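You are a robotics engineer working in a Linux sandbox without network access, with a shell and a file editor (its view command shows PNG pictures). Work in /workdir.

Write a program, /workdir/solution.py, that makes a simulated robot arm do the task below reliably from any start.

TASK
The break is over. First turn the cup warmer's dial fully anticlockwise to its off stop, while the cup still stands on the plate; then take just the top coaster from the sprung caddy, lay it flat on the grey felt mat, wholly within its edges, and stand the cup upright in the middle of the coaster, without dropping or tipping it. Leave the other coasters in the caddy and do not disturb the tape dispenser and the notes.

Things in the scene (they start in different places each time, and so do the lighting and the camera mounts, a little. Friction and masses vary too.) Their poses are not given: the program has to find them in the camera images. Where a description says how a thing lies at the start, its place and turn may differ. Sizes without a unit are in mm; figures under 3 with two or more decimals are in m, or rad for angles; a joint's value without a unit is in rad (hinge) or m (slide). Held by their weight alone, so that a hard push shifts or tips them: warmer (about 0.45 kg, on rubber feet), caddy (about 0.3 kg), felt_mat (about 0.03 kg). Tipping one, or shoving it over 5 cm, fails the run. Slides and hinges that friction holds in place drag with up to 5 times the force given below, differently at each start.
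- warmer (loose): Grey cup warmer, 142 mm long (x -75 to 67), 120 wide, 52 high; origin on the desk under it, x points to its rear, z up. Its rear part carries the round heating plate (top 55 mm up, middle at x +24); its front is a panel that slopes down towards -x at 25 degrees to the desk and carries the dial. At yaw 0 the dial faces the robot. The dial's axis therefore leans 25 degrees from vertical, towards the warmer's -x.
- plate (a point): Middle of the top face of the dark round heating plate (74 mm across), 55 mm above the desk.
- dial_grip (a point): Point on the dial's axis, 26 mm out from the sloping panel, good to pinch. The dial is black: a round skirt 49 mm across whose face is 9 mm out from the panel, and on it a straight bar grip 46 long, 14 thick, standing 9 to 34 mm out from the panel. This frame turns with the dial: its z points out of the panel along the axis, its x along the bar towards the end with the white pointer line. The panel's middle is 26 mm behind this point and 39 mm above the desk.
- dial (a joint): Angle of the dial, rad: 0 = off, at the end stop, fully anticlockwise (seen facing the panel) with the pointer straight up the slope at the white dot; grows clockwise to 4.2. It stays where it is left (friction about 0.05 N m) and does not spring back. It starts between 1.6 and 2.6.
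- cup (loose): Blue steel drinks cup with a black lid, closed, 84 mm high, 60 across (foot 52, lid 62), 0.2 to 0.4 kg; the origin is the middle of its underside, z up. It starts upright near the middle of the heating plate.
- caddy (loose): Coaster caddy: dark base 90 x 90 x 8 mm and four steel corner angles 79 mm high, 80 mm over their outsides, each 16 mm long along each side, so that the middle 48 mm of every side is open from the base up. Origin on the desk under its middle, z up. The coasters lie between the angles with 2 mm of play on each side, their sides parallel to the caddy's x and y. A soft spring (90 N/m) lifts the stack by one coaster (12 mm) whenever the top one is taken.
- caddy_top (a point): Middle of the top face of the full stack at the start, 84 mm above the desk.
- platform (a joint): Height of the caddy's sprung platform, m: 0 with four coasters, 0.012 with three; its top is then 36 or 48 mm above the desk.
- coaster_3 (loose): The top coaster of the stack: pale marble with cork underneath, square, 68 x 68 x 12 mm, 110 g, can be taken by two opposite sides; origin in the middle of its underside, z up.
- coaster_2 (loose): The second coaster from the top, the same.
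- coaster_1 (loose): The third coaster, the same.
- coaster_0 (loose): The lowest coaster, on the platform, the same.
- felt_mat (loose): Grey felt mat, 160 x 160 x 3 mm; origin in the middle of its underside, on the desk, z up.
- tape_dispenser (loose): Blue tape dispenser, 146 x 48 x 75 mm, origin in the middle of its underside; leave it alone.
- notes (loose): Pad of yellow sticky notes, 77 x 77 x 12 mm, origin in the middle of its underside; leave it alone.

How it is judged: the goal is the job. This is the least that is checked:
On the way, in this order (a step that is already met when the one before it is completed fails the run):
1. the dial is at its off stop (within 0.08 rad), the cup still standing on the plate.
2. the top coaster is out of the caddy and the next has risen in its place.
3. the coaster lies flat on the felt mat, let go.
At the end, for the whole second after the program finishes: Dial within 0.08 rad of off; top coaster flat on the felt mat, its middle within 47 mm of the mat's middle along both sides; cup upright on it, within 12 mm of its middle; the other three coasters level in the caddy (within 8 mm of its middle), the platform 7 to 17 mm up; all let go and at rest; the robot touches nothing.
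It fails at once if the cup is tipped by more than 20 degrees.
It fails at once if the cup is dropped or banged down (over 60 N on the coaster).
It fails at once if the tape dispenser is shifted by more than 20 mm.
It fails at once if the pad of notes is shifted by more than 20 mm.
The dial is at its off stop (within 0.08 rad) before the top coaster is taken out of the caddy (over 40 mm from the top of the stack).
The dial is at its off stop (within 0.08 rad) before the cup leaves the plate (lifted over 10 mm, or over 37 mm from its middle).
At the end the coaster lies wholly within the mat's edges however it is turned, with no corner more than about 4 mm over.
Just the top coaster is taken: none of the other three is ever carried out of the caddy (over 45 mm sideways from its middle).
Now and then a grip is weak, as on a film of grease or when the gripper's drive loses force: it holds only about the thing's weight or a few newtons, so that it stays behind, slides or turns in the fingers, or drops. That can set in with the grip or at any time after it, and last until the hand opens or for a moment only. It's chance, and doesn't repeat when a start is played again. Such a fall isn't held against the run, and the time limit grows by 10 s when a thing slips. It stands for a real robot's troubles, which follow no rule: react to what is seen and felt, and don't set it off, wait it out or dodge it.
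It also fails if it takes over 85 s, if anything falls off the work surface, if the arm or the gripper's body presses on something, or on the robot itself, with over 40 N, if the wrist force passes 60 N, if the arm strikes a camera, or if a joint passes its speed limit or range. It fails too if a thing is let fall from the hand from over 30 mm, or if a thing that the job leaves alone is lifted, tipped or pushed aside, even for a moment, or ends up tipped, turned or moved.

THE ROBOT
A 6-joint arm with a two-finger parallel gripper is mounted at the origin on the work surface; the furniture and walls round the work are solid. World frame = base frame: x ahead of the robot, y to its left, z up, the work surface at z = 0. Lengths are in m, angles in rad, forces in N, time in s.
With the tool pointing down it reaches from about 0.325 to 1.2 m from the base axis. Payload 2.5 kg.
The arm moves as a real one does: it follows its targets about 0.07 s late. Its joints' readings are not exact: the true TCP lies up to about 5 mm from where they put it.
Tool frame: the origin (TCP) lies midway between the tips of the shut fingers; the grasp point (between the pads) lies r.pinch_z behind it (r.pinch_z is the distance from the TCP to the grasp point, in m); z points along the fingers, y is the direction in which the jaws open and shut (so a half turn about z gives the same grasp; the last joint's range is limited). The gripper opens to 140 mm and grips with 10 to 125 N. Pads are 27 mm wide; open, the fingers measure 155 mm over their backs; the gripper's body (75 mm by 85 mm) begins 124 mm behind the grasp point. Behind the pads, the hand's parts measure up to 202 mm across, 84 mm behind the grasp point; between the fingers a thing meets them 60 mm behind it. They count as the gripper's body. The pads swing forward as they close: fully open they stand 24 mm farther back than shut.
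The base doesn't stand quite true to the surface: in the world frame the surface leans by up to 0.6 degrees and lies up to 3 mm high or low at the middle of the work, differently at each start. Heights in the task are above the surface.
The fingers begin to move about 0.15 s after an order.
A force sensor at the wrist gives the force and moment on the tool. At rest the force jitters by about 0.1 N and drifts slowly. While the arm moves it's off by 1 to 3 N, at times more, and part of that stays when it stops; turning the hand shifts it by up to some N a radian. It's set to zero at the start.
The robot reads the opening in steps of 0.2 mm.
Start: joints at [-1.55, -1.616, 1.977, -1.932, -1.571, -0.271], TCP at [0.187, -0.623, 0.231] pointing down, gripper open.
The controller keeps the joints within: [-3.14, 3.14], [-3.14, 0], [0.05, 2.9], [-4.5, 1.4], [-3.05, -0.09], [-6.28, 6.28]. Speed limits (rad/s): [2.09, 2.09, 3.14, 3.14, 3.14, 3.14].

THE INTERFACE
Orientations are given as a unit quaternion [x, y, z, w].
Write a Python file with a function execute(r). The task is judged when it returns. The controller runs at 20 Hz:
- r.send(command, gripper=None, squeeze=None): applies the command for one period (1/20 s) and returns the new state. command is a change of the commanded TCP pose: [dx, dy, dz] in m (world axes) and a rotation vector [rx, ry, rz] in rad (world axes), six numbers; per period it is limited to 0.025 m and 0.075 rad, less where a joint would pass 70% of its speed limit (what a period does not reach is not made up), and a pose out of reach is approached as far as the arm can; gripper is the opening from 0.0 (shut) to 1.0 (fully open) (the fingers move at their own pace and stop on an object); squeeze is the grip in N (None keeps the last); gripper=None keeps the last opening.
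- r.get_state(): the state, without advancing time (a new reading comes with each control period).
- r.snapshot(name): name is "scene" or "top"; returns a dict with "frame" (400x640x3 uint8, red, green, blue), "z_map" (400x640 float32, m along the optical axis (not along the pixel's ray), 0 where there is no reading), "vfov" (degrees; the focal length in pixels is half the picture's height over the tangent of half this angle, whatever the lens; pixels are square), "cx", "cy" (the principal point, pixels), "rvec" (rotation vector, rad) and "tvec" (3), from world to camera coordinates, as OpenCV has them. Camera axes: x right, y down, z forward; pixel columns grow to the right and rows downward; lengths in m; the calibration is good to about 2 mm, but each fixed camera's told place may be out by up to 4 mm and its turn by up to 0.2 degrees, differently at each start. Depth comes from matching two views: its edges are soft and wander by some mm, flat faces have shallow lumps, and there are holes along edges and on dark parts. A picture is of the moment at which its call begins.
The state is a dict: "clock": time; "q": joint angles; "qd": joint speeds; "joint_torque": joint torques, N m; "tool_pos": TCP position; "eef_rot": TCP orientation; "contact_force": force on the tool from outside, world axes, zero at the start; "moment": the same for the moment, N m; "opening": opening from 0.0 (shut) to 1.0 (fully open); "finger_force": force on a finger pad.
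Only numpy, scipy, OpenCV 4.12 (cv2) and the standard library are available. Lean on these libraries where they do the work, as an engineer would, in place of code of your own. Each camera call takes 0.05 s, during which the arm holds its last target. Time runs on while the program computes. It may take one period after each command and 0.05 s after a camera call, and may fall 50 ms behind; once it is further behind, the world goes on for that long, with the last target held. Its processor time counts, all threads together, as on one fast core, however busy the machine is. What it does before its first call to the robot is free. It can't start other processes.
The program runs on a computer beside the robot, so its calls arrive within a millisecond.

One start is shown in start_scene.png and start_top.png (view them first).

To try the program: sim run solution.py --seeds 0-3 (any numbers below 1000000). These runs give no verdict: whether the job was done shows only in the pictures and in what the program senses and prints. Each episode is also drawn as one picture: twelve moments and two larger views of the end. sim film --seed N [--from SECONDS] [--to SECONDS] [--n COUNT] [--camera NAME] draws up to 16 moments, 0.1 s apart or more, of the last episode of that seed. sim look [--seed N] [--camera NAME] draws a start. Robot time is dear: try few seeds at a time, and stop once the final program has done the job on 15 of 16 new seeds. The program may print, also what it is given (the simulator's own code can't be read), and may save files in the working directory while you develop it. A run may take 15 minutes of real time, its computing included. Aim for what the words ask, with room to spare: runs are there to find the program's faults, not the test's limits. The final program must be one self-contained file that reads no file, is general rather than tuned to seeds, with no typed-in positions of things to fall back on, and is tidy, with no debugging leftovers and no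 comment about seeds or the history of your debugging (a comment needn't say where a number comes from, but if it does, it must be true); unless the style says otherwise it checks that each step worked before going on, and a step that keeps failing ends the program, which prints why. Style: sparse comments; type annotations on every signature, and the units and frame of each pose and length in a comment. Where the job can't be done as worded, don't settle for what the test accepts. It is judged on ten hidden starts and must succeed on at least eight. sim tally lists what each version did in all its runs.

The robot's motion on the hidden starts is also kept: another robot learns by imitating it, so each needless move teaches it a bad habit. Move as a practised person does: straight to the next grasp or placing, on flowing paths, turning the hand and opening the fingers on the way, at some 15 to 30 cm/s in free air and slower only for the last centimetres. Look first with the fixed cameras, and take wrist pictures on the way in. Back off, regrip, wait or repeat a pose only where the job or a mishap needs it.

View /workdir/start_scene.png

View /workdir/start_top.png

```bash
cd /workdir; ls -la; sim --help; sim run --help; sim look --help; sim film --help; nproc; python3 -V; python3 -c "import matplotlib"
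```

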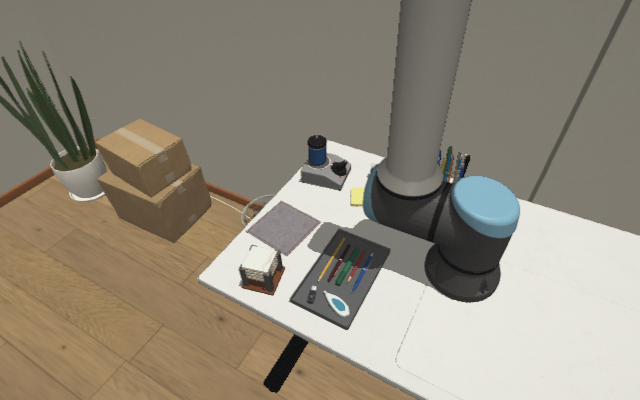

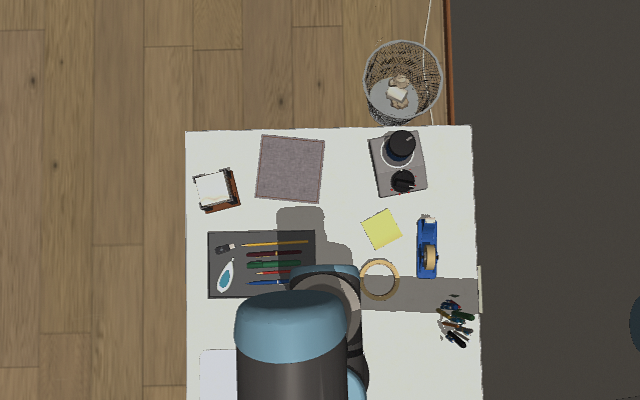

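```text
total 624
drwxr-xr-x  3 agent agent   4096 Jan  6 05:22 .
drwxr-xr-x 23 root  root    4096 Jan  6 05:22 ..
drwxr-xr-x  2 agent agent   4096 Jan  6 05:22 pics
-rw-r--r--  1 agent agent 308538 Jan  1  1970 start_scene.png
-rw-r--r--  1 agent agent 312471 Jan  1  1970 start_top.png
usage: sim [-h] {run,look,film,tally} ...

positional arguments:
  {run,look,film,tally}

options:
  -h, --help            show this help message and exit
usage: sim run [-h] [--seeds SEEDS] [--film] program

positional arguments:
  program

options:
  -h, --help     show this help message and exit
  --seeds SEEDS
  --film
usage: sim look [-h] [--seed SEED] [--camera CAMERA]

options:
  -h, --help       show this help message and exit
  --seed SEED
  --camera CAMERA
usage: sim film [-h] [--seed SEED] [--from START] [--to STOP] [--n N]
                [--camera CAMERA]

options:
  -h, --help       show this help message and exit
  --seed SEED
  --from START
  --to STOP
  --n N
  --camera CAMERA
4
Python 3.13.15
Traceback (most recent call last):
  File "<string>", line 1, in <module>
    import matplotlib
ModuleNotFoundError: No module named 'matplotlib'
```

```bash
cd /workdir; mkdir -p data; cat > grab.py <<'E'
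import pickle, os, numpy as np
def execute(r):
    s=r.get_state()
    d={'state':s,'pinch':r.pinch_z}
    for n in ('top','scene'):
        d[n]=r.snapshot(n)
    d['top2']=r.snapshot('top'); d['scene2']=r.snapshot('scene')
    k=len(os.listdir('data'))
    pickle.dump(d,open(f'data/g{k}.pkl','wb'))
    print(k,s,r.pinch_z,[a for a in dir(r) if a[0]!='_'])
    for n in ('top','scene'): print({k:v for k,v in d[n].items() if k not in('frame','z_map')})
E
sim run grab.py --seeds 0-0; ls data pics
```

```text
seed 0: ran (1.5 s)
  peaks (forces smoothed over 0.04 s; joint_speed as a share of its limit): {'wrist_N': 0.02, 'joint_speed': 0.0}
  printed:
    0 {'clock': 0.0, 'q': array([-1.55000132, -1.61630051,  1.97740243, -1.93189956, -1.57080019,
           -0.27100339]), 'qd': array([ 7.52862651e-04, -5.52731323e-04, -1.62290286e-03, -9.95291441e-04,
           -2.14964517e-03, -3.82355694e-05]), 'joint_torque': array([-1.72087847e-01, -3.98604574e+01, -4.46981822e+01, -4.27671961e+00,
           -4.06362119e-03,  1.67880520e-03]), 'tool_pos': array([ 0.18698378, -0.6225377 ,  0.23121229]), 'eef_rot': array([ 8.02394873e-01, -5.96793488e-01, -1.12250674e-06,  1.70361912e-06]), 'contact_force': array([0., 0., 0.]), 'moment': array([-7.30502242e-05, -1.02783999e-03,  6.21751100e-04]), 'finger_force': 0.0, 'opening': 0.9995999999999998} 0.0188 ['Unreachable', 'get_state', 'pinch_z', 'send', 'snapshot']
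    {'vfov': 38.63538484959675, 'cx': 326.6519132807902, 'cy': 207.49437865453496, 'rvec': array([ 2.17269562, -2.16422051,  0.10403111]), 'tvec': array([0.00534811, 0.42429846, 1.35330377])}
    {'vfov': 55.44067394502747, 'cx': 328.8425081947125, 'cy': 198.63426729874445, 'rvec': array([ 0.61238964, -2.65820311,  1.11135877]), 'tvec': array([0.33780303, 0.18533551, 0.98504233])}
1 run
data:
g0.pkl

pics:
```

```bash
cd /workdir; sim run grab.py --seeds 1-11 | grep -c ran; cat > v.py <<'E'
import pickle,cv2,numpy as np
def load(k): return pickle.load(open(f'data/g{k}.pkl','rb'))
def cloud(s):
    z=s['z_map'];f=200/np.tan(np.radians(s['vfov'])/2)
    v,u=np.mgrid[:400,:640]
    P=np.stack([(u-s['cx'])/f*z,(v-s['cy'])/f*z,z],-1)
    R=cv2.Rodrigues(s['rvec'])[0]
    return (P-s['tvec'])@R, -R.T@s['tvec']
if __name__=='__main__':
    T=[];S=[]
    for k in range(12):
        d=load(k)
        print(k,cloud(d['top'])[1],cloud(d['scene'])[1],d['top']['vfov'],d['scene']['vfov'])
        T.append(cv2.resize(d['top']['frame'][90:330,160:520,::-1],None,fx=1.5,fy=1.5,interpolation=cv2.INTER_CUBIC))
        S.append(cv2.resize(d['scene']['frame'][100:340,150:510,::-1],None,fx=1.5,fy=1.5,interpolation=cv2.INTER_CUBIC))
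    for n,A in(('T',T),('S',S)):
        cv2.imwrite(f'{n}.png',np.vstack([np.hstack(A[i*3:i*3+3]) for i in range(4)]))
E
python3 v.py; ls pics
```

View /workdir/T.png

View /workdir/S.png

```text
11
0 [0.28750844 0.00151512 1.38882162] [0.0314377  0.65765754 0.82780841] 38.63538484959675 55.44067394502747
1 [ 0.27558843 -0.0133595   1.40150372] [0.02789862 0.66916785 0.83189314] 38.63538484959675 55.44067394502747
2 [ 0.27155647 -0.01854712  1.40891689] [0.02580312 0.65456017 0.83527346] 38.63538484959675 55.44067394502747
3 [ 0.30097402 -0.00144281  1.38395678] [0.05345021 0.68050823 0.82838969] 38.63538484959675 55.44067394502747
4 [ 2.99416751e-01 -1.26503564e-03  1.38426369e+00] [0.04786219 0.68448041 0.84969168] 38.63538484959675 55.44067394502747
5 [ 0.26535193 -0.01526921  1.40919973] [0.03739486 0.68155344 0.82860444] 38.63538484959675 55.44067394502747
6 [ 0.28381258 -0.0248339   1.41282311] [0.05461551 0.68696381 0.85313732] 38.63538484959675 55.44067394502747
7 [ 0.28487469 -0.00342303  1.38027983] [0.01404642 0.66059371 0.82458336] 38.63538484959675 55.44067394502747
8 [0.26887676 0.00541571 1.40017811] [0.01820822 0.68122114 0.84338481] 38.63538484959675 55.44067394502747
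9 [ 0.27087729 -0.00404091  1.40622242] [0.03458157 0.69628087 0.82213667] 38.63538484959675 55.44067394502747
10 [ 0.28716427 -0.01105072  1.41550362] [0.02375887 0.67846864 0.8275385 ] 38.63538484959675 55.44067394502747
11 [ 2.61733360e-01 -7.30864065e-05  1.37698727e+00] [0.01569866 0.68821251 0.83728618] 38.63538484959675 55.44067394502747
```

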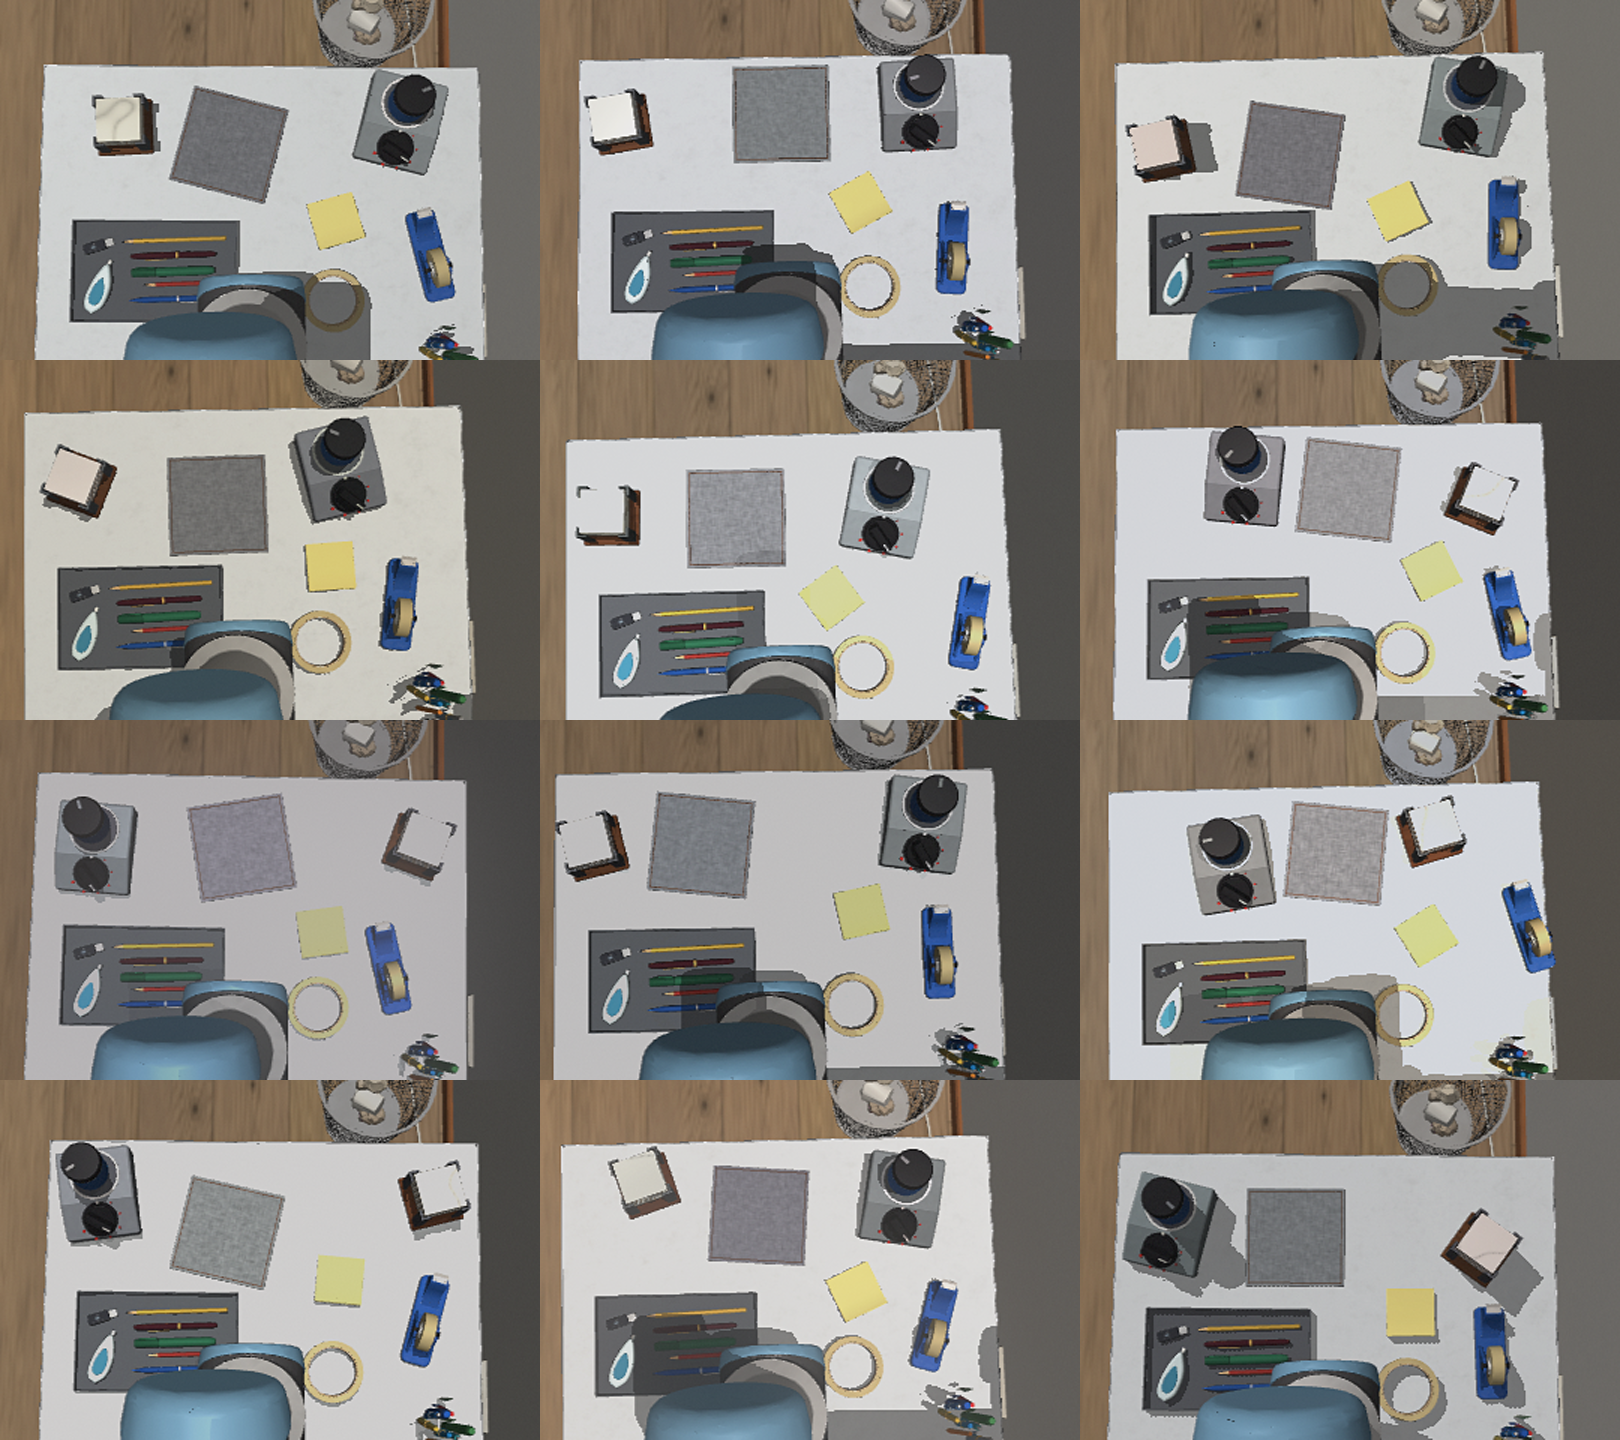

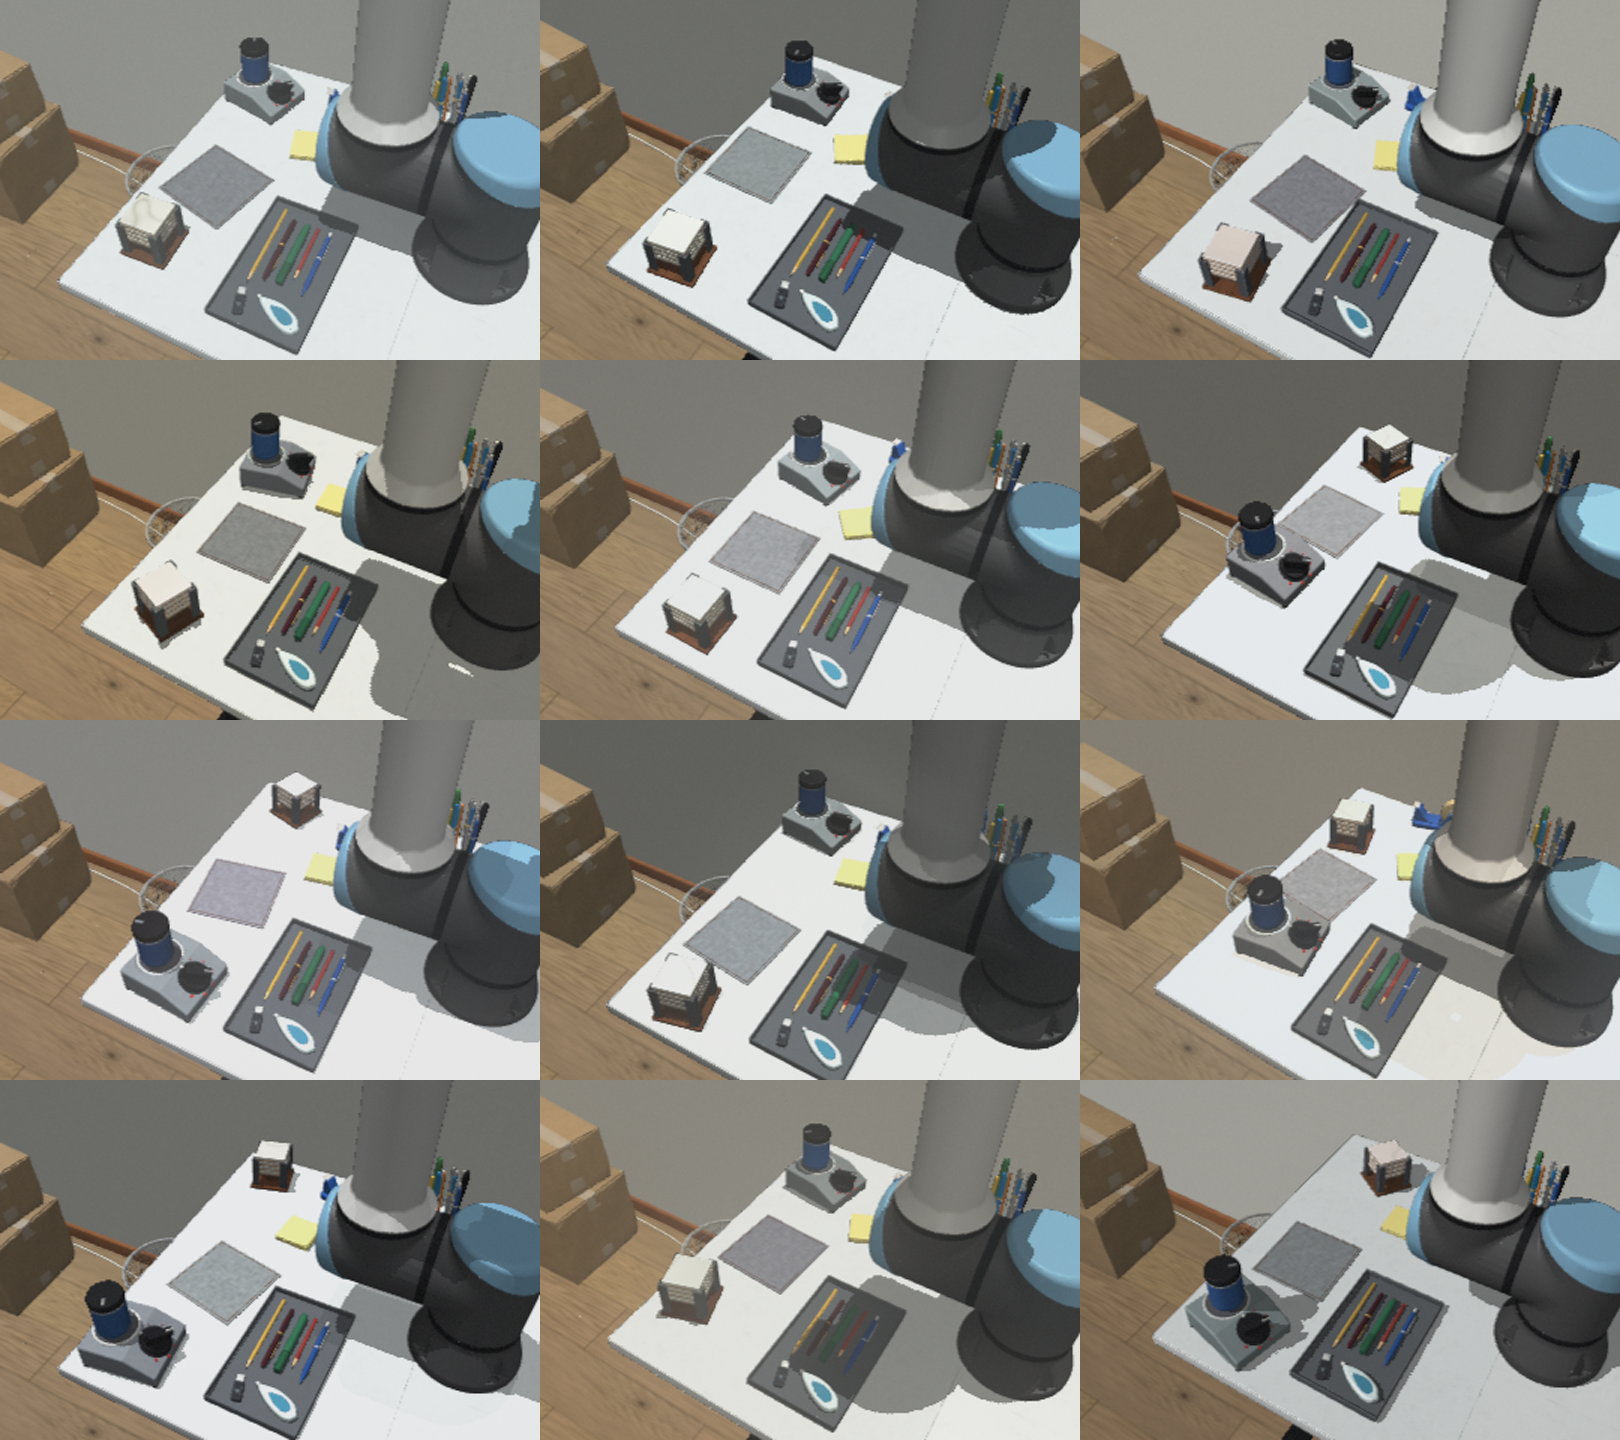

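```bash
cd /workdir; cat > v2.py <<'E'
from v import *
rows=[]
for k in (0,5,11):
  d=load(k)
  for n,sl in (('top',np.s_[110:240,170:490]),('scene',np.s_[110:300,200:400])):
    s=d[n];P,c=cloud(s)
    h=np.clip((P[...,2]+.01)/.16*255,0,255).astype('u1');h=cv2.applyColorMap(h,cv2.COLORMAP_TURBO);h[s['z_map']==0]=0
    if n=='top':
      rows.append(np.hstack([cv2.resize(a[sl],None,fx=3,fy=3,interpolation=cv2.INTER_NEAREST) for a in (s['frame'][...,::-1],h)]))
    m=(abs(P[...,2])<.012)&(P[...,0]>.3)&(s['z_map']>0)&(s['frame'].min(-1)>150)
    Q=P[m];A=np.c_[Q[:,0]-.5,Q[:,1],np.ones(len(Q))];co=np.linalg.lstsq(A,Q[:,2],rcond=None)[0]
    print(k,n,co,(Q[:,2]-A@co).std(),Q.min(0),Q.max(0))
    z2=d[n+'2']['z_map'];print(' temporal',(z2-s['z_map'])[m&(z2>0)].std(), (d[n+'2']['frame'].astype(float)-s['frame']).std())
cv2.imwrite('D.png',np.vstack(rows))
E
python3 v2.py; sim look --seed 0 --camera foo; sim look --seed 0
```

View /workdir/D.png

```text
0 top [-0.00275384  0.00271699  0.00690042] 0.003385284272731124 [ 0.30001421 -0.36856269 -0.01199231] [0.61000015 0.34706783 0.01199999]
 temporal 0.0048814006 1.1071291920138213
0 scene [-0.01258439  0.00445113  0.00138725] 0.002782523820573718 [ 0.30001918 -0.37595834 -0.01191889] [0.60953744 0.34904638 0.0119281 ]
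 temporal 0.0043444596 0.9768618334439829
5 top [ 0.00081651  0.00462199 -0.00658215] 0.0035675418740222825 [ 0.30001056 -0.36356521 -0.01199959] [0.60277905 0.34601518 0.01163862]
 temporal 0.0046554287 1.1476219960727287
5 scene [-0.00133498  0.00307982  0.00163791] 0.0027453824508732088 [ 0.30006591 -0.40690239 -0.01184135] [0.61792923 0.34997406 0.01199765]
 temporal 0.004021703 1.132492202994683
11 top [-0.00457549 -0.00313351  0.00086508] 0.003843971289508112 [ 0.30009609 -0.36700622 -0.01198549] [0.5994299  0.34588626 0.01198747]
 temporal 0.005060434 1.1237557297193372
11 scene [ 3.07116356e-05 -3.10165657e-03  1.88999770e-04] 0.003277652666037579 [ 0.30000187 -0.48495715 -0.01199251] [1.50479537 0.35166802 0.01199235]
 temporal 0.0045534596 1.1039285352000796
picture: /workdir/pics/look_2.png
refused: cameras: scene, top
```

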